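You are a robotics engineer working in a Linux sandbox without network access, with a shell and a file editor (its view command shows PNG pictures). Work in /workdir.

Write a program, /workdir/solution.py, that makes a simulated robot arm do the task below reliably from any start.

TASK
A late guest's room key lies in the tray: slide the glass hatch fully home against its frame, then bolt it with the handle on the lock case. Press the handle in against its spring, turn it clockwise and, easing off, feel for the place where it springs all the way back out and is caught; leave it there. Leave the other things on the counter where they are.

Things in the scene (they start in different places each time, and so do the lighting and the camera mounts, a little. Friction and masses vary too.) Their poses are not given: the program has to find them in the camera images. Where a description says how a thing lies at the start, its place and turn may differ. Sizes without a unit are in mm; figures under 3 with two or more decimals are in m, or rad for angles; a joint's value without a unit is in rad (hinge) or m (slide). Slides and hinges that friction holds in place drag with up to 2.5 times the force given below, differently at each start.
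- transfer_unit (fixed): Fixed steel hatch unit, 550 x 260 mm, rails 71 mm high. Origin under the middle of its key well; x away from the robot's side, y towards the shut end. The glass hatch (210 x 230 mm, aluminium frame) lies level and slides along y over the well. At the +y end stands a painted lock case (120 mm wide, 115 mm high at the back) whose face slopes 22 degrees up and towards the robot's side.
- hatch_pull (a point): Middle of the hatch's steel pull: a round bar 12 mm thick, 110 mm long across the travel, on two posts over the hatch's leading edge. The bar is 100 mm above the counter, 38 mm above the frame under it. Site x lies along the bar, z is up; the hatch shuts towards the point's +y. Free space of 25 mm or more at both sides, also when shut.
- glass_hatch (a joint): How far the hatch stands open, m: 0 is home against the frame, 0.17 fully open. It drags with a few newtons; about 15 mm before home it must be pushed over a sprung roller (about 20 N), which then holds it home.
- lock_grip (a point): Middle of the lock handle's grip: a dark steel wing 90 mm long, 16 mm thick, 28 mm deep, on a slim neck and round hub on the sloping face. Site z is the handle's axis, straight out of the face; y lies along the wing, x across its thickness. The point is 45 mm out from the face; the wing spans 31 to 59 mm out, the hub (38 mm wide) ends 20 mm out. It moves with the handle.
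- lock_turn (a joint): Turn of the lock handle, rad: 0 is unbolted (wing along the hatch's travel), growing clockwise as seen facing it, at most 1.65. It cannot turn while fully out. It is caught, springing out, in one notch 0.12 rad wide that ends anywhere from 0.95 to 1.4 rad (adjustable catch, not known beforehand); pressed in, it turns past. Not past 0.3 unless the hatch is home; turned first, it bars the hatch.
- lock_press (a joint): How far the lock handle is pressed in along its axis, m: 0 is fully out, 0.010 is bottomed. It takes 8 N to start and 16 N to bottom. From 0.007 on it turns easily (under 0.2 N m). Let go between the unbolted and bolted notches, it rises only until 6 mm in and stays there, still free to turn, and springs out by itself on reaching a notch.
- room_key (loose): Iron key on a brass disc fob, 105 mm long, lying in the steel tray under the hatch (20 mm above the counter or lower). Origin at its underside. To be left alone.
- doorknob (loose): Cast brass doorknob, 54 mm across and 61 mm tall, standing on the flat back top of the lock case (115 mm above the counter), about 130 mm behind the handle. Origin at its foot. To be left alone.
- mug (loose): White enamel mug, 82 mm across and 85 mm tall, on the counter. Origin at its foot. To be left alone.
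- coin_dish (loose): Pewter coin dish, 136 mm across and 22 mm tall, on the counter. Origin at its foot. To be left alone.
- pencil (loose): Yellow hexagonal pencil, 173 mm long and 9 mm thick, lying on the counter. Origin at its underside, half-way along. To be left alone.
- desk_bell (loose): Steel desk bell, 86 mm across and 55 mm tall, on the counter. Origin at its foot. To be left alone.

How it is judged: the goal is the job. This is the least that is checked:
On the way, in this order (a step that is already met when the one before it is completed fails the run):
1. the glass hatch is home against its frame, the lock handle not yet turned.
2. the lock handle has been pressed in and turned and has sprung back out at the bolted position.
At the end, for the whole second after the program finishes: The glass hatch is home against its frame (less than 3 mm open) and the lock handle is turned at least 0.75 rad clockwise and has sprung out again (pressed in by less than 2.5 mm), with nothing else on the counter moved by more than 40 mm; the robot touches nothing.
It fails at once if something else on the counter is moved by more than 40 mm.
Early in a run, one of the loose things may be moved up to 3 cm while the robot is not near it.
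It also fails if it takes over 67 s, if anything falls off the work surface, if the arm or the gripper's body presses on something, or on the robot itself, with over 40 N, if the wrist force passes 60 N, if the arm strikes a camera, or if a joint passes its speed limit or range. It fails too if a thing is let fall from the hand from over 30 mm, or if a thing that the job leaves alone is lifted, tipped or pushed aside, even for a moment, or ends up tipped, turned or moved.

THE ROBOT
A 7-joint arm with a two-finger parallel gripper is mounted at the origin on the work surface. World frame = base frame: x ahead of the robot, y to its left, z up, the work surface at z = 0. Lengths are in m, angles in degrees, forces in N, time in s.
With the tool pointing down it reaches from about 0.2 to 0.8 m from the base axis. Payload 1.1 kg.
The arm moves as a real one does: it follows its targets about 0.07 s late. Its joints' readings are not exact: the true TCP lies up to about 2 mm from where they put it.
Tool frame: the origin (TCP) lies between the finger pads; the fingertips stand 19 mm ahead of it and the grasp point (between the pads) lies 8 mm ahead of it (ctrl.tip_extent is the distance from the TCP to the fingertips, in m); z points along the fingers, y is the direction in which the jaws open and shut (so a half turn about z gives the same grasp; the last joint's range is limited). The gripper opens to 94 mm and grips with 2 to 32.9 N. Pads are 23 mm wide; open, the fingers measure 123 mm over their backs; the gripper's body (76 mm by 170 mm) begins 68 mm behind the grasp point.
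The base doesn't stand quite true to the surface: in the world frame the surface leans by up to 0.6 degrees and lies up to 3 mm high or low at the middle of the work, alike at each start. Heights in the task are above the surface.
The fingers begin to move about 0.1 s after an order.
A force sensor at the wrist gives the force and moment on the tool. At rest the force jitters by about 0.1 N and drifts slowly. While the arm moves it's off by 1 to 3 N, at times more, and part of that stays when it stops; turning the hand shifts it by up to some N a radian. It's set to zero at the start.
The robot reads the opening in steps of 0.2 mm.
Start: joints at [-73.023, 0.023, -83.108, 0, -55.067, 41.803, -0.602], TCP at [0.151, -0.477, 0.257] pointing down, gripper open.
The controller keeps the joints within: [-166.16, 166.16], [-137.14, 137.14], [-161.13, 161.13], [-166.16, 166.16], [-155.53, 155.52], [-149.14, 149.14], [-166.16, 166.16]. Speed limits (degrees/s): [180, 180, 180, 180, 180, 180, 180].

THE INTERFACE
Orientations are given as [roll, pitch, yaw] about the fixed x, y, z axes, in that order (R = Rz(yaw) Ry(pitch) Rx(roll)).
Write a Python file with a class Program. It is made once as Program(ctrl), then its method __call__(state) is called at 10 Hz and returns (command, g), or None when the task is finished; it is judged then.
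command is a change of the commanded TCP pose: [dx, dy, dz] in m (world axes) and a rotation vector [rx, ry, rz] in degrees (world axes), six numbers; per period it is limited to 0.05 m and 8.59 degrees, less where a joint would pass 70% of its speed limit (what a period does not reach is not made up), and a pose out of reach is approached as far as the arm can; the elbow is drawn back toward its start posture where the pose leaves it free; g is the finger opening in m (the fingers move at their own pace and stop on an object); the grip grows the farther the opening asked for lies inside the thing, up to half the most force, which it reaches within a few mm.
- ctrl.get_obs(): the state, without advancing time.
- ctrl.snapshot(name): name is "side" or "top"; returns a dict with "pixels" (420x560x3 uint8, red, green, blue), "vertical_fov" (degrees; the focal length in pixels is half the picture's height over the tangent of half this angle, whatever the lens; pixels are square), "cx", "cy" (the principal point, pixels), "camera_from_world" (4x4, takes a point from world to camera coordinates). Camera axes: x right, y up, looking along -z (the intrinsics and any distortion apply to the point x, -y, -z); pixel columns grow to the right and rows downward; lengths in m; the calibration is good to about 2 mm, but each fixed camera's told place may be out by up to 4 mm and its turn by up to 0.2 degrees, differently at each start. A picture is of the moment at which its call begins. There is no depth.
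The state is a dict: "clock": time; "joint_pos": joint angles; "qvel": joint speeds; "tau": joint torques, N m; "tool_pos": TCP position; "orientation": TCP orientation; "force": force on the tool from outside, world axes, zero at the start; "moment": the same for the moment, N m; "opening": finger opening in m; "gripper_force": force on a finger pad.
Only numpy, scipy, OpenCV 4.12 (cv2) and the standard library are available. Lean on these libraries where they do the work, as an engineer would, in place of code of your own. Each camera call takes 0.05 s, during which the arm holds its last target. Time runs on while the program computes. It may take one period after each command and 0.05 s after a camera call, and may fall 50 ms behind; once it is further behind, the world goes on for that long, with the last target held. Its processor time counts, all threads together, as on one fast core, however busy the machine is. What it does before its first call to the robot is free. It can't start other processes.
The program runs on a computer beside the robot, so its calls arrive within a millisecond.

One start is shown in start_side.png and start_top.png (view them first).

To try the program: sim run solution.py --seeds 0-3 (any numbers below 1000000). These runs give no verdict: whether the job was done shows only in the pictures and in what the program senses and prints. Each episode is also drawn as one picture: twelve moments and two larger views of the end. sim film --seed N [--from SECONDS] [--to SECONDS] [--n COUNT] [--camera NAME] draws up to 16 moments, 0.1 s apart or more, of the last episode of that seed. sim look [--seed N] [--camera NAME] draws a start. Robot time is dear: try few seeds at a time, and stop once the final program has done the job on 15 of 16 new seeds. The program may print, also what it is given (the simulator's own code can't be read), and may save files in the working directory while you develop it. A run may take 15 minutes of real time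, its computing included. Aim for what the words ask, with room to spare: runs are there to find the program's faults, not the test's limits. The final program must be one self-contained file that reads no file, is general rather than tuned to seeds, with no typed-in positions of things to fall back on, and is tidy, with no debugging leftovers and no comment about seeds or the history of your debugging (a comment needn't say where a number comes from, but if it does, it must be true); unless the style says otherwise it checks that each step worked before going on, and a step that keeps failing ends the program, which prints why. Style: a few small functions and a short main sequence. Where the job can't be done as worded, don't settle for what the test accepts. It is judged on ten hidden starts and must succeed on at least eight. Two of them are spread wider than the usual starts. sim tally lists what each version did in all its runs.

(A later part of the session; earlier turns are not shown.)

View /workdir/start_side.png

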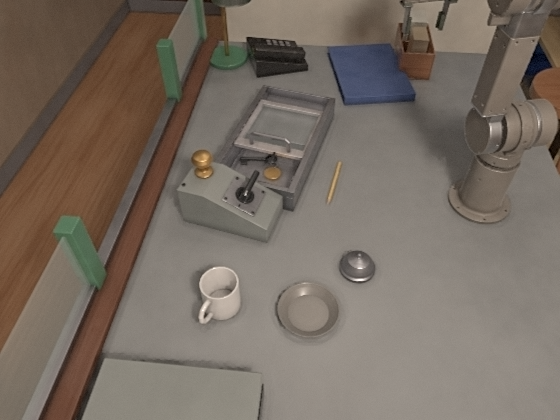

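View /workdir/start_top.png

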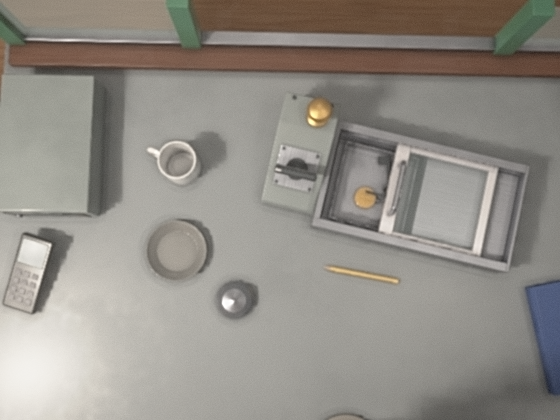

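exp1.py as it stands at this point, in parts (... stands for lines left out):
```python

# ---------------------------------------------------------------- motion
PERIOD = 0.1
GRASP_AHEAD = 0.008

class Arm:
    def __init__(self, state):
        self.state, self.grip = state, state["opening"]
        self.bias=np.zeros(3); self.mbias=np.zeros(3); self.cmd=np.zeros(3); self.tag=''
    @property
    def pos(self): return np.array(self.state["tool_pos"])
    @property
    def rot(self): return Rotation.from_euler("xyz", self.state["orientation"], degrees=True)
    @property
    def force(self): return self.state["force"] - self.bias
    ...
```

```bash
cd /workdir; python3 - <<'E'
s=open('head.py').read()
s=s.replace("return openings[np.argmax(score)], score","return openings[np.argmax(score)]").replace("(top_pose, side_pose))[0]","(top_pose, side_pose))")
s=s.replace("PULL_HOME = np.array([0.011, -0.086, 0.100])","PULL_HOME = np.array([0.011, -0.092, 0.100])\nPULL_THICKNESS, WING_THICKNESS, WING_OUT = 0.012, 0.016, 0.045")
s=s.replace("FRAME_Y, FAR_END_Y = -0.072, -0.487","FRAME_Y, FAR_END_Y = -0.072, -0.487")
s=s.replace("HATCH_Z, HATCH_TRAVEL = 0.056, 0.17","HATCH_HOME_Y, HATCH_Z, HATCH_TRAVEL = -0.078, 0.056, 0.17").replace("y = FRAME_Y - behind","y = HATCH_HOME_Y - behind")
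s=s.replace('''X, Y, Z = np.eye(3)
''','''
PERIOD = 0.1
GRASP_AHEAD = 0.008     # from the TCP to the grasp point
GIVE = 5e-5             # m per period that the hand yields to each newton
FORCE_LIMIT = 42
BUMP_FORCE = 20         # in a move that should touch nothing
BLOCKED_TORQUE = 0.35   # N m; the free handle takes under 0.2
CLEAR_TURN = 0.55       # between the unbolted notch and the earliest bolted one
X, Y, Z = np.eye(3)
STILL = np.zeros(3)
''')
s=s.replace('''    handle = np.zeros_like(rails)
    cv2.circle(handle, index(0, 0), 15, 1, -1)
    handle *= -0.5 / handle.sum()
    hub = cv2.circle(np.zeros_like(rails), index(0, 0), 6, 1, -1)
    handle = 2 * handle + hub / hub.sum()
''','''    hub, plate = (cv2.circle(np.zeros_like(rails), index(0, 0), r, 1, -1) for r in (6, 15))
    handle = hub / hub.sum() - plate / plate.sum()
''')
s+='''

# ---------------------------------------------------------------- arm

class Arm:
    """The latest state and the commanded pose. Motions are generators of commands."""

    def __init__(self, state):
        self.state, self.grip = state, state["opening"]
        self.start = self.goal_pos, self.goal_rot = self.pos, self.rot
        self.zero = np.zeros((2, 3))

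    @property
    def pos(self):
        return np.array(self.state["tool_pos"])

    @property
    def rot(self):
        return Rotation.from_euler("xyz", self.state["orientation"], degrees=True)

    @property
    def force(self):
        return self.state["force"] - self.zero[0]

    @property
    def moment(self):
        return self.state["moment"] - self.zero[1]

    def step(self, shift=STILL, turn=STILL):
        self.goal_pos = self.goal_pos + shift
        self.goal_rot = Rotation.from_rotvec(turn) * self.goal_rot
        yield np.concatenate([shift, np.degrees(turn)]), self.grip

    def wait(self, seconds):
        for _ in range(round(seconds / PERIOD)):
            yield from self.step()

    def tare(self):
        readings = []
        for _ in range(2):
            yield from self.step()
            readings.append([self.state["force"], self.state["moment"]])
        self.zero = np.mean(readings, 0)

    def glide(self, shift, turn=STILL, speed=0.2, limit=BUMP_FORCE):
        """A smooth straight move that stops at a bump."""
        count = int(max(np.linalg.norm(shift) / speed, np.linalg.norm(turn) / 0.8) / PERIOD) + 2
        for part in np.diff(1 - np.cos(np.linspace(0, np.pi, count + 1))) / 2:
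            yield from self.step(part * shift, part * turn)
            if np.linalg.norm(self.force) > limit:
                raise Failure("the hand bumped into something")

    def move_to(self, pos, rot, speed=0.2):
        for _ in range(3):
            yield from self.glide(pos - self.goal_pos, (rot * self.goal_rot.inv()).as_rotvec(), speed)
            yield from self.wait(0.2)
            if np.linalg.norm(pos - self.pos) < 0.006 and (rot * self.rot.inv()).magnitude() < 0.03:
                return
            self.goal_pos, self.goal_rot = self.pos, self.rot
        raise Failure("the arm cannot reach the pose")

    def comply(self, axis=STILL, advance=0.0, turn=STILL, load=STILL):
        """One period: advance along the axis; in every other direction, yield until the force is `load`."""
        if np.linalg.norm(self.force) > FORCE_LIMIT:
            raise Failure("the force on the hand is too high")
        excess = self.force - load
        yield from self.step(advance * axis + GIVE * (excess - (excess @ axis) * axis), turn)

    def grasp(self, point, jaws, fingers, thickness):
        """Come in along `fingers` and close on a thing, letting it centre the hand."""
        rot = Rotation.from_matrix(np.column_stack([np.cross(jaws, fingers), jaws, fingers]))
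        pos = point - GRASP_AHEAD * fingers
        self.grip = thickness + 0.032
        yield from self.move_to(pos - 0.055 * fingers, rot)
        yield from self.move_to(pos, rot, speed=0.07)
        yield from self.tare()
        for self.grip in np.linspace(thickness + 0.014, 0, 10):
            yield from self.comply()
        for _ in range(4):
            yield from self.comply()
        if abs(self.state["opening"] - thickness) > 0.003:
            raise Failure(f"the fingers closed to {self.state['opening'] * 1000:.0f} mm, "
                          f"not {thickness * 1000:.0f} mm")

    def let_go(self):
        """Take the load off, open the fingers a little and draw back along them."""
        for _ in range(20):
            if np.linalg.norm(self.force) < 4:
                break
            yield from self.step(GIVE * self.force)
        self.grip = max(self.grip, self.state["opening"] + 0.014)
        yield from self.wait(0.4)
        yield from self.glide(-0.1 * self.rot.apply(Z), speed=0.12, limit=np.inf)


# ---------------------------------------------------------------- the job

def shut_hatch(arm, pose, opening):
    """Slide the hatch by its pull, over the roller, until the frame stops it."""
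    travel = Rotation.from_rotvec(pose[2] * Z).apply(Y)
    pull = to_world(pose, PULL_HOME - opening * Y + 0.001 * Z)[0]
    yield from arm.grasp(pull, travel, -Z, PULL_THICKNESS)
    home = arm.pos @ travel + opening
    gaps = []
    for count in range(120):
        gaps.append(home - arm.pos @ travel)
        push = -arm.force @ travel
        stopped = count > 3 and gaps[-4] - gaps[-1] < 0.0006
        if gaps[-1] < 0.007 and stopped and push > 15:
            break
        if gaps[-1] < -0.012 or arm.state["opening"] > PULL_THICKNESS + 0.02:
            raise Failure("the pull slipped from the fingers")
        advance = np.clip(0.3 * (gaps[-1] - 0.028), 0.0013, min(0.007, 0.002 * (count + 1)))
        yield from arm.comply(travel, advance)
    else:
        raise Failure("the hatch did not reach its frame")
    for _ in range(20):
        if -arm.force @ travel < 6:
            break
        yield from arm.comply(travel, -0.001)
    yield from arm.let_go()


def press_in(arm, out):
    """Press the handle until it bottoms; returns the hand's height along the axis there."""
    for _ in range(50):
        if arm.force @ out > 19:
            return arm.pos @ out
        yield from arm.comply(out, -0.0007)
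    raise Failure("the handle did not bottom")


def turn_pressed(arm, out, angle):
    """Turn the pressed-in handle clockwise by this angle."""
    count = int(abs(angle) / 0.035) + 1
    for _ in range(count):
        yield from arm.comply(turn=-out * angle / count, load=18 * out)
        if abs(arm.moment @ out) > 1.5 * BLOCKED_TORQUE:
            raise Failure("the handle will not turn")


def feel_for_notch(arm, out, bottom):
    """Ease off and turn on, pausing whenever the spring pushes the hand out.

    Returns whether the handle came all the way out, and the angle turned.
    """
    turned = 0
    for _ in range(130):
        risen = arm.pos @ out - bottom
        if risen > 0.0088:
            return True, turned
        if CLEAR_TURN + turned > 1.6:
            break
        if arm.moment @ out > BLOCKED_TORQUE:
            turn = -0.01
        elif arm.force @ out > 7.5 or risen > 0.0055:
            turn = 0
        else:
            turn = 0.018
        turned += turn
        yield from arm.comply(turn=-out * turn, load=1.5 * out)
    return False, turned


def take_handle(arm, pose, _opening):
    """Grasp the wing; returns the handle's axis."""
    up, out = Rotation.from_rotvec(pose[2] * Z).apply([FACE_UP, FACE_NORMAL])
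    yield from arm.grasp(to_world(pose, on_face(0, 0, WING_OUT - 0.004))[0], -up, -out, WING_THICKNESS)
    return out


def bolt(arm, out):
    """Press and turn the held handle, and leave it sprung out in the bolted notch."""
    angle = CLEAR_TURN
    for _ in range(2):
        bottom = yield from press_in(arm, out)
        yield from turn_pressed(arm, out, angle)
        caught, turned = yield from feel_for_notch(arm, out, bottom)
        if caught and CLEAR_TURN + turned > 0.75:
            yield from arm.let_go()
            return
        angle = -turned
    raise Failure("the handle did not spring out in the bolted notch")


def with_retry(action, arm, ctrl, found):
    """Do an action; if it fails, go back to the start pose, look again and try once more."""
    try:
        return (yield from action(arm, *found))
    except Failure as failure:
        print(f"Trying again: {failure}")
    yield from arm.let_go()
    yield from arm.move_to(*arm.start)
    return (yield from action(arm, *locate(ctrl)))


def job(ctrl, arm):
    try:
        found = locate(ctrl)
        yield from with_retry(shut_hatch, arm, ctrl, found)
        axis = yield from with_retry(take_handle, arm, ctrl, found)
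        yield from bolt(arm, axis)
        print("Done: the hatch is home and bolted")
    except Failure as failure:
        print(f"Stopped: {failure}")
        yield from arm.let_go()


class Program:
    def __init__(self, ctrl):
        cv2.setNumThreads(1)
        self.arm = Arm(ctrl.get_obs())
        self.commands = job(ctrl, self.arm)

    def __call__(self, state):
        self.arm.state = state
        return next(self.commands, None)
'''
open('solution.py','w').write(s)
E
cat > dbg.txt <<'E'

import pickle as _pk, time as _t, os as _os
_P=Program;_loc=locate;_L={}
def locate(c):
    r=_loc(c);_L.setdefault('found',r);return r
class Program(_P):
    def __init__(s,c):
        s.c=c;s.log=[];_L.clear();s.first={n:[c.snapshot(n) for _ in range(2)] for n in('top','side')};super().__init__(c)
    def __call__(s,st):
        r=super().__call__(st);g=s.commands;names=[]
        while g is not None and getattr(g,'gi_frame',None): names.append(g.gi_code.co_name);g=g.gi_yieldfrom
        a=s.arm;s.log.append(dict(st,names=names,goal=a.goal_pos,F=a.force,M=a.moment))
        if r is None:
            _os.makedirs('logs',exist_ok=True);n=f"{_t.time():.2f}"
            print('log',n,_L['found'])
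            _pk.dump(dict(log=s.log,found=_L['found'],first=s.first,end={n:s.c.snapshot(n) for n in('top','side')}),open(f'logs/{n}.pkl','wb'))
        return r
E
cat > an.py <<'E'
import sys,pickle,glob
from solution import *
np.set_printoptions(suppress=True,precision=1,linewidth=200)
fs=sorted(glob.glob('logs/*.pkl'));N=int(sys.argv[1]);ims=[]
for f in fs[-N:]:
    d=pickle.load(open(f,'rb'));L=d['log'];pose,op=d['found'];U=Rotation.from_rotvec(pose[2]*Z).as_matrix();B=U@np.column_stack([FACE_UP,Y,FACE_NORMAL])
    oh=to_world(pose,PULL_HOME)[0];ol=to_world(pose,on_face(0,0,.049))[0]
    ang=lambda s:np.arctan2(*(Rotation.from_euler('xyz',s['orientation'],degrees=True).apply(Y)@B)[[1,0]]*[1,-1])
    H=[s for s in L if s['names'][2:4]==['shut_hatch','comply']];P=[s for s in L if 'press_in' in s['names']];Tn=[s for s in L if 'turn_pressed' in s['names']];K=[s for s in L if 'feel_for_notch' in s['names']]
    print(f,f"T={L[-1]['clock']:.1f}",pose*[1e3,1e3,57.3],f'op {op*1e3:.0f}')
    if H:
        y=np.array([(s['tool_pos']-oh)@U[:,1] for s in H])*1e3;F=np.array([-s['F']@U[:,1] for s in H]);m=y<y.max()-6
        print(f"   hatch: y0 err {y[0]+op*1e3:.1f} home y {y.max():.1f} gap {y[0]+op*1e3-y.max():.1f} drag {np.median(F[:15]):.1f} roller {F[m].max():.1f} at {y[m][F[m].argmax()]-y.max():.1f} end F {F[~m].max():.1f} maxopen {max(s['opening'] for s in H)*1e3:.1f}")
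    if K:
        h=lambda s:(s['tool_pos']-ol)@B*1e3;b=h(Tn[0])[2];mid=[s for s in K if .6<ang(s)<.8]
        print(f"   lock: grasp {h(P[0])} end {h(K[-1])} pressed {h(P[0])[2]-b:.1f} ledge {np.median([h(s)[2]-b for s in mid]):.1f} Fledge {min(s['F']@B[:,2] for s in mid):.1f}..{max(s['F']@B[:,2] for s in mid):.1f} ang {ang(K[-1]):.2f} Mturn {max(s['M']@B[:,2] for s in Tn):.2f} Mseek {max(s['M']@B[:,2] for s in K):.2f} Fend {K[-2]['F']@B[:,2]:.1f} lat {max(np.linalg.norm(s['F']@B[:,:2]) for s in P+Tn+K):.1f} n {len(K)} maxJ {np.abs([s['joint_pos'] for s in L]).max(0).round()}")
    if len(sys.argv)>2 and sys.argv[2] in f:
      for s in L:
        if 'comply' in s['names'] or 'let_go' in s['names']:
            b,o=(U,oh) if 'shut_hatch' in s['names'] else (B,ol)
            print(f"{s['clock']:.1f}",s['names'][-3],(s['goal']-o)@b*1e3,(s['tool_pos']-o)@b*1e3,'F',s['F']@b,f"M {s['M']@b[:,2]:.2f} a {ang(s):.3f} op {s['opening']*1e3:.1f}")
    class C:
        def snapshot(s,n): return d['end'][n]
    v=View(C(),'side');im=cv2.resize(d['end']['side']['pixels'][...,::-1],None,fx=4,fy=4,interpolation=cv2.INTER_CUBIC)
    ims.append(cv2.getRectSubPix(im,(480,440),tuple(v.project(pose,np.array([.03,-.03,.1]))[0]*4)))
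while len(ims)%4: ims.append(ims[0]*0)
cv2.imwrite('z1.png',np.vstack([np.hstack(ims[i:i+4]) for i in range(0,len(ims),4)]))
E
cat solution.py dbg.txt > d.py; sim run d.py --seeds 1-3; python3 an.py 3; python3 an.py 1 pkl | tail -n +4
```

```bash
cd /workdir; python3 an.py 3 >/dev/null
```

View /workdir/z1.png

```text
seed 1: ran (35.23 s, 1.02 s of it while the program computed)
  peaks (forces smoothed over 0.04 s; joint_speed as a share of its limit): {'wrist_N': 23.66, 'joint_speed': 0.29}
  printed:
    Done: the hatch is home and bolted
    log 1799218549.04 (array([0.6271942 , 0.14711963, 0.02785716]), np.float64(0.09999999999999991))
seed 2: ran (32.65 s, 1.05 s of it while the program computed)
  peaks (forces smoothed over 0.04 s; joint_speed as a share of its limit): {'wrist_N': 33.16, 'joint_speed': 0.29}
  printed:
    Done: the hatch is home and bolted
    log 1799218540.52 (array([ 0.64718661,  0.13390589, -0.05148739]), np.float64(0.09599999999999992))
seed 3: ran (31.48 s, 0.58 s of it while the program computed)
  peaks (forces smoothed over 0.04 s; joint_speed as a share of its limit): {'wrist_N': 27.01, 'joint_speed': 0.33}
  printed:
    Done: the hatch is home and bolted
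    log 1799218539.45 (array([ 0.6256104 , -0.01546704,  0.05158904]), np.float64(0.09199999999999992))
seed 1 drawn, picture: /workdir/pics/film_16_1.png
seed 2 drawn, picture: /workdir/pics/film_16_2.png
seed 3 drawn, picture: /workdir/pics/film_16_3.png
3 run
logs/1799218539.45.pkl T=30.1 [625.6 -15.5   3. ] op 92
   hatch: y0 err 0.7 home y 4.8 gap -4.1 drag 4.0 roller 15.7 at -14.2 end F 15.0 maxopen 11.7
   lock: grasp [ 1.6 -0.3  0.5] end [-3.   2.8 -1.1] pressed 10.3 ledge 3.7 Fledge -4.6..4.2 ang 1.16 Mturn 0.14 Mseek 0.15 Fend 6.8 lat 12.1 n 56 maxJ [ 73.  32. 101.   3.  55.  48.  98.]
logs/1799218540.52.pkl T=31.2 [647.2 133.9  -3. ] op 96
   hatch: y0 err -0.8 home y 0.1 gap -0.9 drag 4.5 roller 17.3 at -13.8 end F 15.2 maxopen 11.7
   lock: grasp [-3.8 -0.5 -0.3] end [-4.3 -0.2 -1.4] pressed 9.8 ledge 3.6 Fledge 0.9..5.4 ang 0.90 Mturn 0.10 Mseek 0.14 Fend 7.0 lat 8.2 n 50 maxJ [73. 29. 95.  9. 57. 48. 69.]
logs/1799218549.04.pkl T=33.8 [627.2 147.1   1.6] op 100
   hatch: y0 err -1.2 home y -2.5 gap 1.3 drag 6.8 roller 18.7 at -14.1 end F 15.9 maxopen 11.7
   lock: grasp [3.5 0.  0.5] end [ 6.4 -1.7 -1.4] pressed 10.3 ledge 3.9 Fledge -12.0..-3.2 ang 1.28 Mturn 0.11 Mseek 0.15 Fend 8.0 lat 10.6 n 71 maxJ [73. 27. 96.  8. 57. 47. 73.]
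6.4 grasp [   0. -100.    9.] [   0.2 -100.2    9.6] F [0.1 0.1 0.1] M 0.00 a 1.570 op 44.0
6.5 grasp [   0. -100.    9.] [   0.2 -100.2    9.6] F [ 0.  -0.2 -0.1] M -0.00 a 1.570 op 44.0
6.6 grasp [   0. -100.    9.] [   0.2 -100.2    9.6] F [0.1 0.1 0. ] M -0.00 a 1.570 op 31.9
6.7 grasp [   0. -100.    9.] [   0.3 -100.2    9.6] F [-0.  -0.2  0.2] M 0.01 a 1.570 op 24.2
6.8 grasp [  -0.  -100.3    9. ] [   0.3 -100.5    9.6] F [-0.5 -6.  -0.4] M 0.03 a 1.570 op 20.8
6.9 grasp [  -0.  -100.6    9. ] [   0.3 -101.     9.6] F [-0.4 -6.  -0.9] M 0.03 a 1.569 op 17.8
7.0 grasp [  -0.1 -100.9    8.9] [   0.3 -101.2    9.6] F [-0.3 -6.7 -0.7] M 0.01 a 1.569 op 15.0
7.1 grasp [  -0.1 -101.3    8.9] [   0.3 -101.2    9.6] F [-0.4 -6.7 -0.6] M 0.03 a 1.568 op 12.1
7.2 grasp [  -0.1 -101.5    8.8] [   0.3 -101.2    9.6] F [-0.4 -5.4 -0.9] M 0.07 a 1.567 op 11.7
7.3 grasp [  -0.1 -101.8    8.8] [   0.3 -101.2    9.6] F [-0.4 -5.2 -0.7] M 0.06 a 1.567 op 11.7
7.4 grasp [  -0.1 -102.1    8.8] [   0.3 -101.2    9.6] F [-0.6 -5.2 -0.7] M 0.05 a 1.567 op 11.7
7.5 grasp [  -0.2 -102.3    8.8] [   0.3 -101.2    9.6] F [-1.2 -5.  -0.3] M 0.04 a 1.566 op 11.7
7.6 grasp [  -0.3 -102.6    8.7] [   0.3 -101.2    9.6] F [-1.1 -5.  -0.3] M 0.03 a 1.566 op 11.7
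7.7 grasp [  -0.3 -102.8    8.7] [   0.3 -101.2    9.6] F [-1.1 -5.1 -0.3] M 0.04 a 1.566 op 11.7
7.8 shut_hatch [  -0.4 -100.8    8.7] [   0.3 -101.2    9.6] F [-1.1 -4.9 -0.1] M 0.01 a 1.566 op 11.7
7.9 shut_hatch [ -0.5 -96.8   8.7] [   0.3 -101.2    9.6] F [-1.9 -5.   0.2] M 0.03 a 1.565 op 11.7
8.0 shut_hatch [ -0.6 -90.8   8.8] [   0.3 -101.2    9.6] F [-2.2 -4.7  0.4] M 0.05 a 1.567 op 11.7
8.1 shut_hatch [ -0.7 -83.8   9.1] [  0.3 -99.6   9.5] F [-3.1 -7.6  6.9] M 0.13 a 1.571 op 11.7
8.2 shut_hatch [ -1.  -76.8   9.7] [  0.2 -94.2   9.5] F [-5.6 -6.8 12.6] M 0.16 a 1.572 op 11.7
8.3 shut_hatch [ -1.3 -69.8  10.3] [  0.2 -87.2   9.5] F [-4.9 -6.8 11.5] M 0.16 a 1.572 op 11.7
8.4 shut_hatch [ -1.4 -62.8  10.8] [  0.1 -80.1   9.5] F [-3.7 -6.9  9.9] M 0.16 a 1.571 op 11.7
8.5 shut_hatch [ -1.6 -55.8  11.2] [  0.1 -73.    9.6] F [-3.3 -6.9  8. ] M 0.15 a 1.571 op 11.7
8.6 shut_hatch [ -1.7 -48.8  11.5] [  0.  -66.    9.6] F [-2.1 -6.1  7. ] M 0.15 a 1.571 op 11.7
8.7 shut_hatch [ -1.8 -41.8  11.8] [ -0.1 -58.9   9.6] F [-1.7 -7.1  5.8] M 0.16 a 1.571 op 11.7
8.8 shut_hatch [ -1.9 -35.   12.1] [ -0.1 -51.9   9.6] F [-1.3 -7.8  5.3] M 0.15 a 1.571 op 11.7
8.9 shut_hatch [ -2.  -30.3  12.3] [ -0.2 -44.9   9.7] F [-2.  -6.7  4.2] M 0.15 a 1.571 op 11.7
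9.0 shut_hatch [ -2.  -27.5  12.5] [ -0.2 -38.6   9.7] F [-0.9 -7.1  3.6] M 0.15 a 1.571 op 11.7
9.1 shut_hatch [ -2.  -26.   12.7] [ -0.3 -34.2   9.7] F [-0.8 -6.4  4. ] M 0.14 a 1.570 op 11.7
9.2 shut_hatch [ -2.  -24.7  12.9] [ -0.3 -31.8   9.7] F [ 0.3 -6.3  3.6] M 0.13 a 1.570 op 11.7
9.3 shut_hatch [ -2.  -23.4  13. ] [ -0.3 -30.4   9.7] F [-0.3 -6.2  3.2] M 0.14 a 1.570 op 11.7
9.4 shut_hatch [ -2.  -22.1  13.2] [ -0.3 -29.2   9.7] F [-0.1 -6.2  3. ] M 0.15 a 1.571 op 11.7
9.5 shut_hatch [ -2.  -20.8  13.3] [ -0.3 -27.9   9.7] F [ 0.  -6.5  3.1] M 0.14 a 1.571 op 11.7
9.6 shut_hatch [ -2.  -19.5  13.5] [ -0.3 -26.6   9.7] F [ 0.3 -6.6  3.6] M 0.14 a 1.571 op 11.7
9.7 shut_hatch [ -2.  -18.2  13.7] [ -0.4 -25.3   9.7] F [ 0.8 -6.6  3.3] M 0.14 a 1.571 op 11.7
9.8 shut_hatch [ -2.  -16.9  13.8] [ -0.4 -24.    9.7] F [ 0.7 -6.4  3.5] M 0.15 a 1.571 op 11.7
9.9 shut_hatch [ -1.9 -15.6  14. ] [ -0.4 -22.7   9.7] F [ 0.5 -6.4  2.9] M 0.14 a 1.571 op 11.7
10.0 shut_hatch [ -1.9 -14.3  14.1] [ -0.4 -21.4   9.7] F [ 1.1 -6.6  2.8] M 0.14 a 1.571 op 11.7
10.1 shut_hatch [ -1.8 -13.   14.3] [ -0.4 -20.1   9.8] F [ 1.6 -6.6  3.2] M 0.14 a 1.571 op 11.7
10.2 shut_hatch [ -1.7 -11.7  14.4] [ -0.4 -18.8   9.7] F [ 2.2 -6.8  2.8] M 0.14 a 1.571 op 11.7
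10.3 shut_hatch [ -1.6 -10.4  14.6] [ -0.4 -17.5   9.7] F [ 2.6 -7.   2.8] M 0.14 a 1.571 op 11.7
10.4 shut_hatch [-1.4 -9.1 14.7] [ -0.4 -17.1   9.8] F [ 2.7 -9.9  2.4] M 0.16 a 1.571 op 11.7
10.5 shut_hatch [-1.3 -7.8 14.8] [ -0.5 -17.    9.8] F [  2.8 -11.8   1.9] M 0.17 a 1.570 op 11.7
10.6 shut_hatch [-1.1 -6.5 14.8] [ -0.4 -16.9   9.8] F [  3.4 -13.7   1.1] M 0.18 a 1.570 op 11.7
10.7 shut_hatch [-0.9 -5.2 14.9] [ -0.4 -16.8   9.8] F [  3.4 -15.7   0.6] M 0.19 a 1.570 op 11.7
10.8 shut_hatch [-0.8 -3.9 14.9] [ -0.5 -16.8   9.7] F [  3.6 -17.4   0.3] M 0.20 a 1.570 op 11.7
10.9 shut_hatch [-0.6 -2.6 14.9] [ -0.5 -16.6   9.8] F [  4.2 -18.7  -0.3] M 0.20 a 1.570 op 11.7
11.0 shut_hatch [-0.4 -1.3 14.9] [ -0.5 -15.3   9.7] F [  4.1 -16.8  -0.3] M 0.19 a 1.570 op 11.7
11.1 shut_hatch [-0.1  0.  14.7] [ -0.5 -13.4   9.8] F [  4.3 -13.9  -3.8] M 0.19 a 1.570 op 11.7
11.2 shut_hatch [ 0.1  1.3 14.5] [ -0.5 -11.3   9.8] F [  4.7 -10.9  -3.8] M 0.18 a 1.569 op 11.7
11.3 shut_hatch [ 0.4  2.6 14.1] [-0.5 -9.   9.9] F [ 5.1 -7.4 -7.3] M 0.16 a 1.568 op 11.7
11.4 shut_hatch [ 0.7  3.9 13.7] [-0.6 -5.9  9.9] F [ 6.5 -4.1 -7.9] M 0.14 a 1.568 op 11.7
11.5 shut_hatch [ 0.9  5.2 13.5] [-0.6 -2.6  9.8] F [  3.9 -11.7  -4.8] M 0.12 a 1.569 op 11.7
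11.6 shut_hatch [ 1.   6.5 13.3] [-0.5 -2.6  9.8] F [  2.4 -11.5  -3.3] M 0.15 a 1.570 op 11.7
11.7 shut_hatch [ 1.1  7.8 13.2] [-0.5 -2.6  9.8] F [  1.7 -13.7  -2.4] M 0.18 a 1.571 op 11.7
11.8 shut_hatch [ 1.2  6.8 13.1] [-0.5 -2.5  9.8] F [  1.4 -15.9  -2.1] M 0.18 a 1.570 op 11.7
11.9 shut_hatch [ 1.2  5.8 13. ] [-0.5 -2.5  9.8] F [  1.  -15.8  -1.6] M 0.18 a 1.570 op 11.7
12.0 shut_hatch [ 1.3  4.8 12.9] [-0.5 -2.5  9.8] F [  1.1 -15.8  -1.6] M 0.19 a 1.570 op 11.7
12.1 shut_hatch [ 1.3  3.8 12.9] [-0.5 -2.5  9.8] F [  1.1 -15.9  -1.6] M 0.18 a 1.570 op 11.7
12.2 shut_hatch [ 1.4  2.8 12.8] [-0.5 -2.5  9.8] F [  0.9 -15.7  -1.3] M 0.17 a 1.569 op 11.7
12.3 shut_hatch [ 1.4  1.8 12.7] [-0.5 -2.5  9.8] F [  1.1 -15.8  -1.4] M 0.14 a 1.568 op 11.7
12.4 shut_hatch [ 1.5  0.8 12.7] [-0.5 -2.5  9.8] F [  0.8 -15.9  -1.2] M 0.11 a 1.566 op 11.7
12.5 shut_hatch [ 1.5 -0.2 12.6] [-0.5 -2.5  9.8] F [  0.7 -15.8  -1. ] M 0.07 a 1.565 op 11.7
12.6 shut_hatch [ 1.5 -1.2 12.6] [-0.5 -2.5  9.8] F [  0.8 -15.6  -1. ] M 0.05 a 1.564 op 11.7
12.7 shut_hatch [ 1.6 -2.2 12.5] [-0.5 -2.6  9.8] F [  0.4 -10.7  -0.9] M 0.03 a 1.563 op 11.7
12.8 shut_hatch [ 1.6 -3.2 12.5] [-0.5 -2.6  9.8] F [ 0.1 -7.4 -0.7] M 0.01 a 1.562 op 11.7
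12.9 shut_hatch [ 1.6 -3.4 12.4] [-0.5 -2.6  9.8] F [ 0.2 -5.7 -0.5] M -0.02 a 1.561 op 11.7
13.0 shut_hatch [ 1.6 -3.7 12.4] [-0.5 -2.6  9.8] F [-0.2 -5.1 -0.3] M -0.02 a 1.561 op 11.7
13.1 shut_hatch [ 1.6 -3.9 12.2] [-0.5 -2.7  9.9] F [ 0.1 -4.4 -5.5] M 0.00 a 1.564 op 11.7
13.2 shut_hatch [ 1.5 -4.1 11.9] [-0.5 -2.7  9.8] F [-1.4 -3.2 -5.6] M 0.04 a 1.566 op 11.7
13.3 shut_hatch [ 1.4 -4.2 11.5] [-0.5 -2.7  9.9] F [-1.2 -1.3 -7.7] M 0.07 a 1.568 op 11.7
13.4 shut_hatch [ 1.4 -4.2 11. ] [-0.5 -2.8  9.9] F [-1.4 -0.  -9.3] M 0.07 a 1.569 op 11.7
13.5 shut_hatch [ 1.3 -4.1 10.5] [-0.5 -2.8  9.9] F [ -1.7   1.4 -10. ] M 0.09 a 1.570 op 11.7
13.6 shut_hatch [ 1.2 -4.  10. ] [-0.5 -2.8  9.9] F [ -1.6   2.4 -10.1] M 0.10 a 1.570 op 11.7
13.7 shut_hatch [ 1.1 -3.8  9.5] [-0.5 -2.8  9.9] F [ -1.9   3.2 -10.2] M 0.09 a 1.570 op 11.7
13.8 shut_hatch [ 0.9 -3.6  9.1] [-0.5 -2.8  9.9] F [-3.7  3.5 -9.2] M 0.09 a 1.570 op 11.7
13.9 shut_hatch [ 0.7 -3.4  8.6] [-0.5 -2.8  9.9] F [-4.7  3.6 -8.5] M 0.09 a 1.570 op 11.7
14.0 shut_hatch [ 0.4 -3.3  8.2] [-0.5 -2.8  9.8] F [-5.4  3.4 -8. ] M 0.09 a 1.570 op 11.7
14.1 shut_hatch [ 0.1 -3.1  7.9] [-0.5 -2.8  9.8] F [-5.7  3.6 -6.8] M 0.09 a 1.570 op 11.7
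14.2 shut_hatch [-0.2 -2.9  7.6] [-0.5 -2.8  9.8] F [-6.3  3.5 -6. ] M 0.09 a 1.570 op 11.7
14.3 shut_hatch [-0.5 -2.7  7.3] [-0.5 -2.8  9.9] F [-6.8  3.6 -5. ] M 0.09 a 1.570 op 11.7
14.4 shut_hatch [-0.9 -2.6  7.1] [-0.5 -2.8  9.8] F [-7.1  3.5 -4.3] M 0.09 a 1.570 op 11.7
14.5 shut_hatch [-1.3 -2.4  7. ] [-0.5 -2.8  9.8] F [-7.8  3.6 -3.4] M 0.09 a 1.570 op 11.7
14.6 shut_hatch [-1.7 -2.2  6.8] [-0.5 -2.8  9.8] F [-8.   3.5 -2.5] M 0.10 a 1.570 op 11.7
14.7 shut_hatch [-2.1 -2.   6.7] [-0.4 -2.8  9.8] F [-8.4  3.5 -1.6] M 0.10 a 1.571 op 11.7
14.8 shut_hatch [-2.5 -1.9  6.9] [-0.5 -2.8  9.8] F [-8.7  3.4  3.6] M 0.11 a 1.571 op 11.7
14.9 let_go [-2.5 -1.9  6.9] [-0.5 -2.8  9.8] F [-8.3  3.5  2.5] M 0.12 a 1.571 op 11.7
15.0 let_go [-2.5 -1.9  6.9] [-0.5 -2.8  9.8] F [-7.5  3.4  1.8] M 0.12 a 1.571 op 11.7
15.1 let_go [-2.5 -1.9  6.9] [ 2.4 -2.9 10.2] F [ 0.1 -1.   0.4] M 0.00 a 1.573 op 22.2
15.2 let_go [-2.5 -1.9  6.9] [ 1.2 -2.9  9.8] F [ 0.1 -0.6 -0.5] M 0.01 a 1.573 op 25.3
15.3 let_go [-2.5 -1.9  9.4] [-0.4 -3.   8.9] F [ 0.3 -0.3 -0.7] M 0.01 a 1.574 op 25.5
15.4 let_go [-2.6 -1.9 16.5] [-0.9 -3.   9. ] F [ 0.3 -0.6  0.1] M 0.01 a 1.574 op 25.7
15.5 let_go [-2.6 -1.9 27.5] [-1.6 -3.  11.5] F [-0.2  0.2 -0.2] M -0.01 a 1.574 op 25.7
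15.6 let_go [-2.7 -1.9 41.5] [-4.  -3.3 17.3] F [-1.1 -0.1 -1.1] M -0.01 a 1.574 op 25.7
15.7 let_go [-2.8 -2.  56.9] [-4.  -3.8 30.3] F [-0.2  0.1 -1.3] M 0.00 a 1.573 op 25.7
15.8 let_go [-2.8 -2.  72.4] [-2.9 -3.8 47.1] F [ 0.2  0.1 -1. ] M 0.00 a 1.573 op 25.7
15.9 let_go [-2.9 -2.  86.3] [-2.4 -3.8 63.8] F [0.7 0.  0.3] M -0.01 a 1.573 op 25.7
16.0 let_go [-2.9 -2.1 97.4] [-2.3 -3.8 79.2] F [-0.4  0.   0.2] M 0.02 a 1.573 op 25.7
16.1 let_go [ -3.   -2.1 104.5] [-2.3 -3.8 92.2] F [-0.3 -0.8 -0.7] M 0.00 a 1.573 op 25.7
16.2 let_go [ -3.   -2.1 106.9] [ -2.3  -3.8 101.8] F [-0.4  0.2  0.2] M 0.01 a 1.573 op 25.7
20.0 grasp [0. 0. 0.] [0.  0.  0.4] F [0. 0. 0.] M 0.00 a 0.001 op 47.9
20.1 grasp [-0.  0.  0.] [-0.   0.   0.4] F [-0.   0.   0.2] M 0.00 a 0.001 op 47.9
20.2 grasp [0. 0. 0.] [0.  0.1 0.4] F [0.2 0.1 0.2] M -0.01 a 0.001 op 35.8
20.3 grasp [0. 0. 0.] [-0.   0.1  0.4] F [0.1 0.  0.2] M -0.01 a 0.001 op 27.9
20.4 grasp [0. 0. 0.] [0.  0.1 0.4] F [0.1 0.  0. ] M 0.00 a 0.001 op 24.0
20.5 grasp [ 0.2  0.  -0.1] [1.4 0.  0.5] F [ 3.3  0.4 -1.9] M 0.04 a -0.000 op 20.6
20.6 grasp [ 0.5 -0.  -0.3] [2.9 0.1 0.6] F [ 6.2 -1.  -5. ] M 0.05 a -0.001 op 17.2
20.7 grasp [ 0.8  0.  -0.5] [3.5 0.  0.6] F [ 5.7  1.1 -4.4] M 0.08 a -0.001 op 16.0
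20.8 grasp [ 1.1  0.1 -0.8] [3.5 0.  0.6] F [ 5.8  1.3 -4.6] M 0.08 a -0.001 op 16.0
20.9 grasp [ 1.4  0.2 -1. ] [3.5 0.  0.6] F [ 5.8  1.2 -4.6] M 0.07 a -0.001 op 16.0
21.0 grasp [ 1.6  0.2 -0.8] [3.5 0.  0.5] F [5.3 0.9 3.2] M 0.07 a -0.001 op 16.0
21.1 grasp [ 1.9  0.2 -0.5] [3.5 0.  0.4] F [5.4 0.7 6.3] M 0.06 a -0.001 op 16.0
21.2 grasp [ 2.1  0.3 -0.3] [3.5 0.  0.5] F [4.3 0.8 5.1] M 0.08 a -0.001 op 16.0
21.3 grasp [ 2.3  0.3 -0.1] [3.5 0.  0.5] F [4.4 1.  4.1] M 0.09 a -0.001 op 16.0
21.4 press_in [ 2.6  0.4 -0.8] [3.5 0.  0.5] F [4.7 1.4 2.5] M 0.08 a -0.001 op 16.0
21.5 press_in [ 2.7  0.5 -1.5] [3.6 0.  0.5] F [2.7 1.7 6.3] M 0.08 a -0.001 op 16.0
21.6 press_in [ 2.8  0.5 -2.2] [3.6 0.  0. ] F [2.3 0.8 6.5] M 0.08 a -0.001 op 16.0
21.7 press_in [ 3.   0.5 -2.9] [ 3.7  0.1 -0.5] F [2.9 0.1 7.5] M 0.08 a -0.001 op 16.0
21.8 press_in [ 3.1  0.5 -3.6] [ 3.6  0.1 -1. ] F [ 3.5 -0.1  7.7] M 0.07 a -0.001 op 16.0
21.9 press_in [ 3.3  0.5 -4.3] [ 3.6  0.1 -1.5] F [ 3.4 -0.9  7.8] M 0.07 a -0.001 op 16.0
22.0 press_in [ 3.4  0.6 -5. ] [ 3.7  0.  -2.1] F [2.5 2.2 8.2] M 0.09 a -0.001 op 16.0
22.1 press_in [ 3.6  0.7 -5.7] [ 3.7  0.  -2.8] F [2.5 2.  8.3] M 0.09 a -0.001 op 16.0
22.2 press_in [ 3.7  0.8 -6.4] [ 3.7  0.  -3.4] F [2.6 1.5 9.1] M 0.09 a -0.001 op 16.0
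22.3 press_in [ 3.8  0.8 -7.1] [ 3.7  0.1 -4. ] F [2.2 1.4 9.5] M 0.07 a -0.001 op 16.0
22.4 press_in [ 3.9  0.9 -7.8] [ 3.7  0.1 -4.7] F [ 2.1  1.1 10.1] M 0.09 a -0.001 op 16.0
22.5 press_in [ 4.   0.9 -8.5] [ 3.7  0.1 -5.3] F [ 1.9  0.9 11. ] M 0.09 a -0.001 op 16.0
22.6 press_in [ 4.1  1.  -9.2] [ 3.7  0.1 -5.9] F [ 1.2  0.9 11.6] M 0.09 a -0.001 op 16.0
22.7 press_in [ 4.1  1.  -9.9] [ 3.8  0.1 -6.6] F [ 1.6  0.7 11.8] M 0.08 a -0.001 op 16.0
22.8 press_in [  4.2   1.1 -10.6] [ 3.7  0.1 -7.2] F [ 1.5  0.8 12.3] M 0.08 a -0.001 op 16.0
22.9 press_in [  4.3   1.1 -11.3] [ 3.8  0.1 -7.8] F [ 1.4  0.9 12.9] M 0.08 a -0.001 op 16.0
23.0 press_in [  4.3   1.1 -12. ] [ 3.8  0.1 -8.5] F [ 0.8  0.7 13.4] M 0.08 a -0.001 op 16.0
23.1 press_in [  4.3   1.2 -12.7] [ 3.8  0.1 -9.1] F [ 0.4  0.6 13.8] M 0.08 a -0.001 op 16.0
23.2 press_in [  4.3   1.2 -13.4] [ 3.8  0.1 -9.7] F [-0.1  0.3 17.6] M 0.08 a -0.001 op 16.0
23.3 turn_pressed [  4.2   1.2 -13.1] [ 3.8  0.2 -9.7] F [-2.8 -0.1 22.9] M 0.08 a -0.001 op 16.0
23.4 turn_pressed [  4.    1.2 -12.8] [ 3.9  0.2 -9.7] F [-3.2 -0.1 23.4] M 0.09 a 0.014 op 16.0
23.5 turn_pressed [  3.9   1.1 -12.6] [ 4.   0.2 -9.7] F [-2.4 -0.6 22.4] M 0.09 a 0.046 op 16.0
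23.6 turn_pressed [  3.8   1.1 -12.4] [ 4.   0.2 -9.7] F [-1.5 -1.4 22.1] M 0.08 a 0.080 op 16.0
23.7 turn_pressed [  3.8   1.  -12.3] [ 4.1  0.2 -9.7] F [-1.2 -1.5 21.2] M 0.09 a 0.115 op 16.0
23.8 turn_pressed [  3.8   0.9 -12.1] [ 4.2  0.2 -9.7] F [ 0.9 -2.3 20.3] M 0.10 a 0.149 op 16.0
23.9 turn_pressed [  3.9   0.8 -12. ] [ 4.2  0.2 -9.7] F [ 1.  -2.4 20.2] M 0.09 a 0.183 op 16.0
24.0 turn_pressed [  3.9   0.7 -11.9] [ 4.3  0.1 -9.7] F [ 1.2 -2.1 19.9] M 0.09 a 0.217 op 16.0
24.1 turn_pressed [  4.    0.7 -11.8] [ 4.4  0.1 -9.7] F [ 0.4  0.  21.1] M 0.10 a 0.252 op 16.0
24.2 turn_pressed [  4.    0.7 -11.7] [ 4.5  0.1 -9.7] F [ 1.1  0.1 20.6] M 0.10 a 0.286 op 16.0
24.3 turn_pressed [  4.1   0.6 -11.6] [ 4.6  0.1 -9.7] F [ 2.1 -1.7 20. ] M 0.10 a 0.321 op 16.0
24.4 turn_pressed [  4.2   0.5 -11.5] [ 4.6  0.  -9.7] F [ 2.3 -2.  19.5] M 0.08 a 0.355 op 16.0
24.5 turn_pressed [  4.4   0.4 -11.5] [ 4.7  0.  -9.7] F [ 3.4 -2.2 18.3] M 0.11 a 0.389 op 16.0
24.6 turn_pressed [  4.5   0.4 -11.4] [ 4.8 -0.1 -9.7] F [ 1.7  0.9 19.3] M 0.10 a 0.424 op 16.0
24.7 turn_pressed [  4.6   0.5 -11.3] [ 4.9 -0.1 -9.7] F [ 2.5  0.8 19.8] M 0.09 a 0.458 op 16.0
24.8 turn_pressed [  4.7   0.5 -11.4] [ 5.  -0.1 -9.7] F [ 1.7  0.4 16.6] M 0.09 a 0.492 op 16.0
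24.9 feel_for_notch [  4.8   0.5 -10.7] [ 5.  -0.2 -9.7] F [ 2.8  0.  15.9] M 0.09 a 0.527 op 16.0
25.0 feel_for_notch [ 5.   0.5 -9.9] [ 5.1 -0.2 -9.7] F [ 3.4  0.  15.7] M 0.08 a 0.546 op 16.0
25.1 feel_for_notch [ 5.2  0.5 -9.2] [ 5.1 -0.2 -9.6] F [ 3.2  0.  15.7] M 0.07 a 0.548 op 16.0
25.2 feel_for_notch [ 5.3  0.5 -8.6] [ 5.1 -0.2 -9.6] F [ 2.1 -0.1 13.9] M 0.08 a 0.548 op 16.0
25.3 feel_for_notch [ 5.4  0.5 -8. ] [ 5.1 -0.2 -9.6] F [ 2.3 -0.1 13.8] M 0.09 a 0.548 op 16.0
25.4 feel_for_notch [ 5.5  0.5 -7.4] [ 5.1 -0.2 -9.6] F [ 2.1  0.1 14. ] M 0.08 a 0.548 op 16.0
25.5 feel_for_notch [ 5.6  0.5 -6.8] [ 5.1 -0.2 -9.6] F [ 2.7  0.1 13.8] M 0.08 a 0.548 op 16.0
25.6 feel_for_notch [ 5.7  0.5 -6.2] [ 5.2 -0.2 -9.3] F [ 1.5  0.6 13.6] M 0.09 a 0.548 op 16.0
25.7 feel_for_notch [ 5.8  0.5 -5.6] [ 5.1 -0.2 -9.3] F [ 1.6  0.9 13.5] M 0.09 a 0.548 op 16.0
25.8 feel_for_notch [ 5.8  0.6 -5. ] [ 5.2 -0.3 -8.8] F [ 1.3  1.9 13.4] M 0.07 a 0.549 op 16.0
25.9 feel_for_notch [ 5.9  0.8 -4.4] [ 5.1 -0.3 -8.2] F [ 1.1  3.4 12.7] M 0.07 a 0.549 op 16.0
26.0 feel_for_notch [ 5.9  1.  -3.9] [ 5.2 -0.3 -7.8] F [ 0.9  4.1 12.3] M 0.08 a 0.549 op 16.0
26.1 feel_for_notch [ 6.   1.3 -3.3] [ 5.1 -0.4 -7.4] F [ 0.7  4.9 11.9] M 0.08 a 0.549 op 16.0
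26.2 feel_for_notch [ 6.   1.5 -2.8] [ 5.1 -0.4 -7.1] F [ 0.8  5.7 11.6] M 0.06 a 0.550 op 16.0
26.3 feel_for_notch [ 6.1  1.9 -2.3] [ 5.2 -0.4 -6.7] F [ 1.   6.4 11.3] M 0.07 a 0.550 op 16.0
26.4 feel_for_notch [ 6.   2.2 -1.9] [ 5.2 -0.4 -6.2] F [-0.4  7.4 11. ] M 0.06 a 0.551 op 16.0
26.5 feel_for_notch [ 6.   2.6 -1.5] [ 5.2 -0.4 -6. ] F [0.  7.9 8.4] M 0.06 a 0.552 op 16.0
26.6 feel_for_notch [ 6.   3.  -1.2] [ 5.2 -0.4 -6. ] F [0.1 7.9 8.1] M 0.06 a 0.553 op 16.0
26.7 feel_for_notch [ 6.1  3.4 -0.9] [ 5.2 -0.5 -6. ] F [0.8 8.  7.4] M 0.06 a 0.553 op 16.0
26.8 feel_for_notch [ 6.1  3.8 -0.6] [ 5.2 -0.5 -6. ] F [0.7 7.8 7.6] M 0.08 a 0.562 op 16.0
26.9 feel_for_notch [ 6.2  4.2 -0.4] [ 5.2 -0.5 -6. ] F [2.1 7.8 6.1] M 0.07 a 0.572 op 16.0
27.0 feel_for_notch [ 6.3  4.6 -0.3] [ 5.2 -0.5 -6. ] F [2.3 7.9 2.2] M 0.09 a 0.582 op 16.0
27.1 feel_for_notch [ 6.5  4.9 -0.3] [ 5.3 -0.5 -6. ] F [2.8 6.6 2.1] M 0.10 a 0.600 op 16.0
27.2 feel_for_notch [ 6.7  5.3 -0.5] [ 5.3 -0.5 -5.9] F [ 3.3  6.5 -3.2] M 0.10 a 0.618 op 16.0
27.3 feel_for_notch [ 6.8  5.6 -0.8] [ 5.4 -0.5 -5.9] F [ 3.9  5.8 -3.5] M 0.10 a 0.637 op 16.0
27.4 feel_for_notch [ 7.   5.8 -1.2] [ 5.4 -0.6 -5.9] F [ 3.8  5.6 -6.7] M 0.10 a 0.655 op 16.0
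27.5 feel_for_notch [ 7.3  6.  -1.7] [ 5.4 -0.6 -5.9] F [ 4.4  3.3 -7.7] M 0.11 a 0.674 op 16.0
27.6 feel_for_notch [ 7.5  6.1 -2.2] [ 5.4 -0.5 -5.9] F [ 5.3  2.1 -8.8] M 0.12 a 0.692 op 16.0
27.7 feel_for_notch [ 7.8  6.2 -2.8] [ 5.5 -0.6 -5.8] F [  5.    1.8 -12. ] M 0.13 a 0.710 op 16.0
27.8 feel_for_notch [ 7.9  6.3 -3.2] [ 5.6 -0.6 -5.9] F [ 2.8  1.2 -5.1] M 0.10 a 0.728 op 16.0
27.9 feel_for_notch [ 8.   6.2 -3.6] [ 5.6 -0.6 -5.8] F [ 1.8 -0.8 -7. ] M 0.12 a 0.745 op 16.0
28.0 feel_for_notch [ 8.1  6.  -4.1] [ 5.7 -0.5 -5.8] F [ 2.4 -4.6 -9.2] M 0.13 a 0.760 op 16.0
28.1 feel_for_notch [ 8.2  5.7 -4.5] [ 5.7 -0.5 -5.8] F [ 1.9 -5.4 -6. ] M 0.12 a 0.776 op 16.0
28.2 feel_for_notch [ 8.3  5.4 -4.8] [ 5.7 -0.5 -5.8] F [ 1.2 -6.1 -3.9] M 0.13 a 0.794 op 16.0
28.3 feel_for_notch [ 8.3  5.  -5. ] [ 5.8 -0.5 -5.8] F [ 0.6 -7.4 -2.6] M 0.13 a 0.811 op 16.0
28.4 feel_for_notch [ 8.3  4.6 -5.2] [ 5.8 -0.5 -5.9] F [ 0.3 -8.3 -1.8] M 0.13 a 0.829 op 16.0
28.5 feel_for_notch [ 8.4  4.2 -5.3] [ 5.8 -0.5 -5.9] F [ 1.1 -8.5 -1.7] M 0.13 a 0.846 op 16.0
28.6 feel_for_notch [ 8.4  3.7 -5.5] [ 5.9 -0.5 -5.9] F [ 0.9 -9.1 -2.6] M 0.14 a 0.863 op 16.0
28.7 feel_for_notch [ 8.5  3.3 -5.7] [ 5.9 -0.6 -5.9] F [ 1.2 -9.2 -2.6] M 0.14 a 0.880 op 16.0
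28.8 feel_for_notch [ 8.6  2.8 -6. ] [ 5.9 -0.6 -5.9] F [ 1.9 -9.7 -3.3] M 0.15 a 0.897 op 16.0
28.9 feel_for_notch [ 8.7  2.3 -6.2] [ 5.9 -0.6 -5.9] F [  2.1 -10.3  -3.3] M 0.15 a 0.914 op 16.0
29.0 feel_for_notch [ 8.8  1.8 -6.3] [ 5.9 -0.7 -5.9] F [ 2.5 -9.4 -1.3] M 0.14 a 0.930 op 16.0
29.1 feel_for_notch [ 8.9  1.3 -6.4] [ 5.9 -0.7 -6. ] F [ 2.6 -9.7  1.2] M 0.14 a 0.947 op 16.0
29.2 feel_for_notch [ 9.   0.8 -6.4] [ 6.  -0.7 -5.9] F [  2.1 -10.4   0.9] M 0.15 a 0.964 op 16.0
29.3 feel_for_notch [ 9.1  0.3 -6.5] [ 6.  -0.8 -5.9] F [  1.  -10.3  -0.5] M 0.13 a 0.981 op 16.0
29.4 feel_for_notch [ 9.1 -0.  -6.5] [ 6.  -0.9 -5.9] F [ 0.7 -6.3  0.5] M 0.13 a 0.999 op 16.0
29.5 feel_for_notch [ 9.2 -0.3 -6.6] [ 6.1 -0.9 -5.9] F [ 0.6 -5.1  0.5] M 0.13 a 1.016 op 16.0
29.6 feel_for_notch [ 9.2 -0.5 -6.6] [ 6.1 -1.  -5.9] F [ 0.9 -4.5  0.7] M 0.13 a 1.033 op 16.0
29.7 feel_for_notch [ 9.2 -0.7 -6.5] [ 6.1 -1.1 -6. ] F [-0.8 -3.8  3.8] M 0.12 a 1.053 op 16.0
29.8 feel_for_notch [ 9.  -0.9 -6.4] [ 6.2 -1.2 -5.9] F [-2.7 -3.5  4.4] M 0.10 a 1.073 op 16.0
29.9 feel_for_notch [ 8.9 -1.  -6.2] [ 6.2 -1.2 -6. ] F [-2.3 -3.2  5.1] M 0.10 a 1.092 op 16.0
30.0 feel_for_notch [ 8.8 -1.2 -6. ] [ 6.2 -1.3 -6. ] F [-2.2 -3.   5.1] M 0.11 a 1.110 op 16.0
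30.1 feel_for_notch [ 8.7 -1.3 -5.8] [ 6.2 -1.3 -6. ] F [-2.4 -2.5  5.4] M 0.10 a 1.128 op 16.0
30.2 feel_for_notch [ 8.6 -1.4 -5.6] [ 6.2 -1.3 -6. ] F [-2.1 -2.4  5. ] M 0.10 a 1.146 op 16.0
30.3 feel_for_notch [ 8.5 -1.5 -5.5] [ 6.3 -1.4 -6. ] F [-2.  -2.4  5. ] M 0.10 a 1.164 op 16.0
30.4 feel_for_notch [ 8.4 -1.7 -5.3] [ 6.3 -1.4 -6. ] F [-1.3 -2.3  4.8] M 0.10 a 1.182 op 16.0
30.5 feel_for_notch [ 8.3 -1.8 -5.1] [ 6.3 -1.5 -6. ] F [-1.7 -2.4  5.2] M 0.11 a 1.200 op 16.0
30.6 feel_for_notch [ 8.2 -1.9 -4.9] [ 6.3 -1.5 -6. ] F [-1.5 -2.6  5.7] M 0.10 a 1.218 op 16.0
30.7 feel_for_notch [ 8.1 -2.  -4.7] [ 6.3 -1.6 -6. ] F [-2.  -1.9  5.9] M 0.09 a 1.236 op 16.0
30.8 feel_for_notch [ 8.1 -2.1 -4.4] [ 6.3 -1.6 -6. ] F [-1.9 -2.7  7.1] M 0.10 a 1.254 op 16.0
30.9 feel_for_notch [ 8.  -2.3 -3.9] [ 6.4 -1.6 -5.9] F [-1.8 -3.1 10.7] M 0.09 a 1.272 op 16.0
31.0 feel_for_notch [ 7.9 -2.5 -3.5] [ 6.4 -1.6 -5.9] F [-1.9 -3.4 10.7] M 0.09 a 1.282 op 16.0
31.1 feel_for_notch [ 7.8 -2.6 -3. ] [ 6.4 -1.7 -5.6] F [-1.8 -2.8 10.4] M 0.09 a 1.282 op 16.0
31.2 feel_for_notch [ 7.7 -2.7 -2.6] [ 6.3 -1.7 -4.9] F [-2.2 -2.7 10.3] M 0.08 a 1.283 op 16.0
31.3 feel_for_notch [ 7.5 -2.8 -2.2] [ 6.4 -1.7 -4.4] F [-3.  -2.1  9.8] M 0.09 a 1.283 op 16.0
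31.4 feel_for_notch [ 7.4 -3.  -1.8] [ 6.4 -1.7 -3.9] F [-2.7 -3.1  9.7] M 0.09 a 1.283 op 16.0
31.5 feel_for_notch [ 7.2 -3.1 -1.4] [ 6.4 -1.7 -3.4] F [-3.4 -1.9  8.7] M 0.07 a 1.283 op 16.0
31.6 feel_for_notch [ 7.  -3.2 -1.1] [ 6.4 -1.7 -2.8] F [-3.6 -2.8  8.5] M 0.08 a 1.283 op 16.0
31.7 feel_for_notch [ 6.8 -3.3 -0.7] [ 6.4 -1.7 -2.4] F [-4.3 -1.8  8.5] M 0.07 a 1.284 op 16.0
31.8 feel_for_notch [ 6.6 -3.4 -0.4] [ 6.4 -1.7 -1.9] F [-4.4 -2.3  8. ] M 0.08 a 1.284 op 16.0
31.9 feel_for_notch [ 6.3 -3.5 -0.1] [ 6.4 -1.7 -1.4] F [-4.9 -1.4  7.1] M 0.08 a 1.284 op 16.0
32.0 bolt [ 6.1 -3.6  0.2] [ 6.4 -1.7 -0.9] F [-5.  -2.   6.9] M 0.08 a 1.284 op 16.0
32.1 bolt [ 5.9 -3.7  0.6] [ 6.3 -1.8 -0.5] F [-3.8 -1.3  6.5] M 0.09 a 1.284 op 16.0
32.2 bolt [ 5.7 -3.7  0.9] [ 6.3 -1.8 -0.1] F [-4.1 -0.8  6.4] M 0.07 a 1.284 op 16.0
32.3 bolt [ 5.5 -3.8  1.2] [ 6.3 -1.8  0.2] F [-3.4 -1.5  6.3] M 0.08 a 1.285 op 16.0
32.4 let_go [ 5.5 -3.8  1.2] [ 6.3 -1.8  0.5] F [-2.2 -0.8  3.2] M 0.09 a 1.285 op 16.0
32.5 let_go [ 5.5 -3.8  1.2] [ 6.3 -1.8  0.5] F [-0.3  1.   1.5] M 0.07 a 1.285 op 16.0
32.6 let_go [ 5.5 -3.8  1.2] [ 6.5 -2.9  0.9] F [ 1.  -0.3  0.1] M 0.01 a 1.287 op 26.5
32.7 let_go [ 5.5 -3.8  1.2] [ 6.2 -3.9  1.4] F [ 1.3 -0.4  0.5] M -0.00 a 1.288 op 29.7
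32.8 let_go [ 5.5 -3.8  3.7] [ 5.9 -4.4  1.7] F [ 1.3 -0.2  0.2] M -0.00 a 1.288 op 29.9
32.9 let_go [ 5.5 -3.8 10.8] [ 5.9 -4.2  2.5] F [1.4 0.  0.2] M 0.00 a 1.289 op 30.1
33.0 let_go [ 5.5 -3.8 21.8] [ 7.8 -4.   6.4] F [1.1 0.5 0.6] M 0.01 a 1.289 op 30.1
33.1 let_go [ 5.5 -3.8 35.8] [ 7.4 -5.2 14.9] F [ 0.4 -0.2 -0. ] M 0.01 a 1.290 op 30.1
33.2 let_go [ 5.5 -3.7 51.2] [ 6.4 -7.  26.9] F [ 2.  -0.6  1.2] M -0.01 a 1.292 op 30.1
33.3 let_go [ 5.5 -3.7 66.7] [ 4.7 -8.7 40.5] F [ 2.  -1.2  1.4] M 0.00 a 1.294 op 30.1
33.4 let_go [ 5.5 -3.7 80.6] [ 2.9 -8.2 55.3] F [ 0.3  0.6 -0. ] M -0.00 a 1.293 op 30.1
33.5 let_go [ 5.5 -3.7 91.7] [ 4.3 -6.6 71.4] F [-0.4  0.7  0.9] M -0.00 a 1.291 op 30.1
33.6 let_go [ 5.5 -3.7 98.8] [ 5.6 -5.3 85.5] F [1.5 0.5 0.8] M 0.00 a 1.290 op 30.1
33.7 let_go [  5.5  -3.7 101.2] [ 6.  -4.5 95.6] F [1.2 0.2 0.4] M -0.00 a 1.289 op 30.1
```

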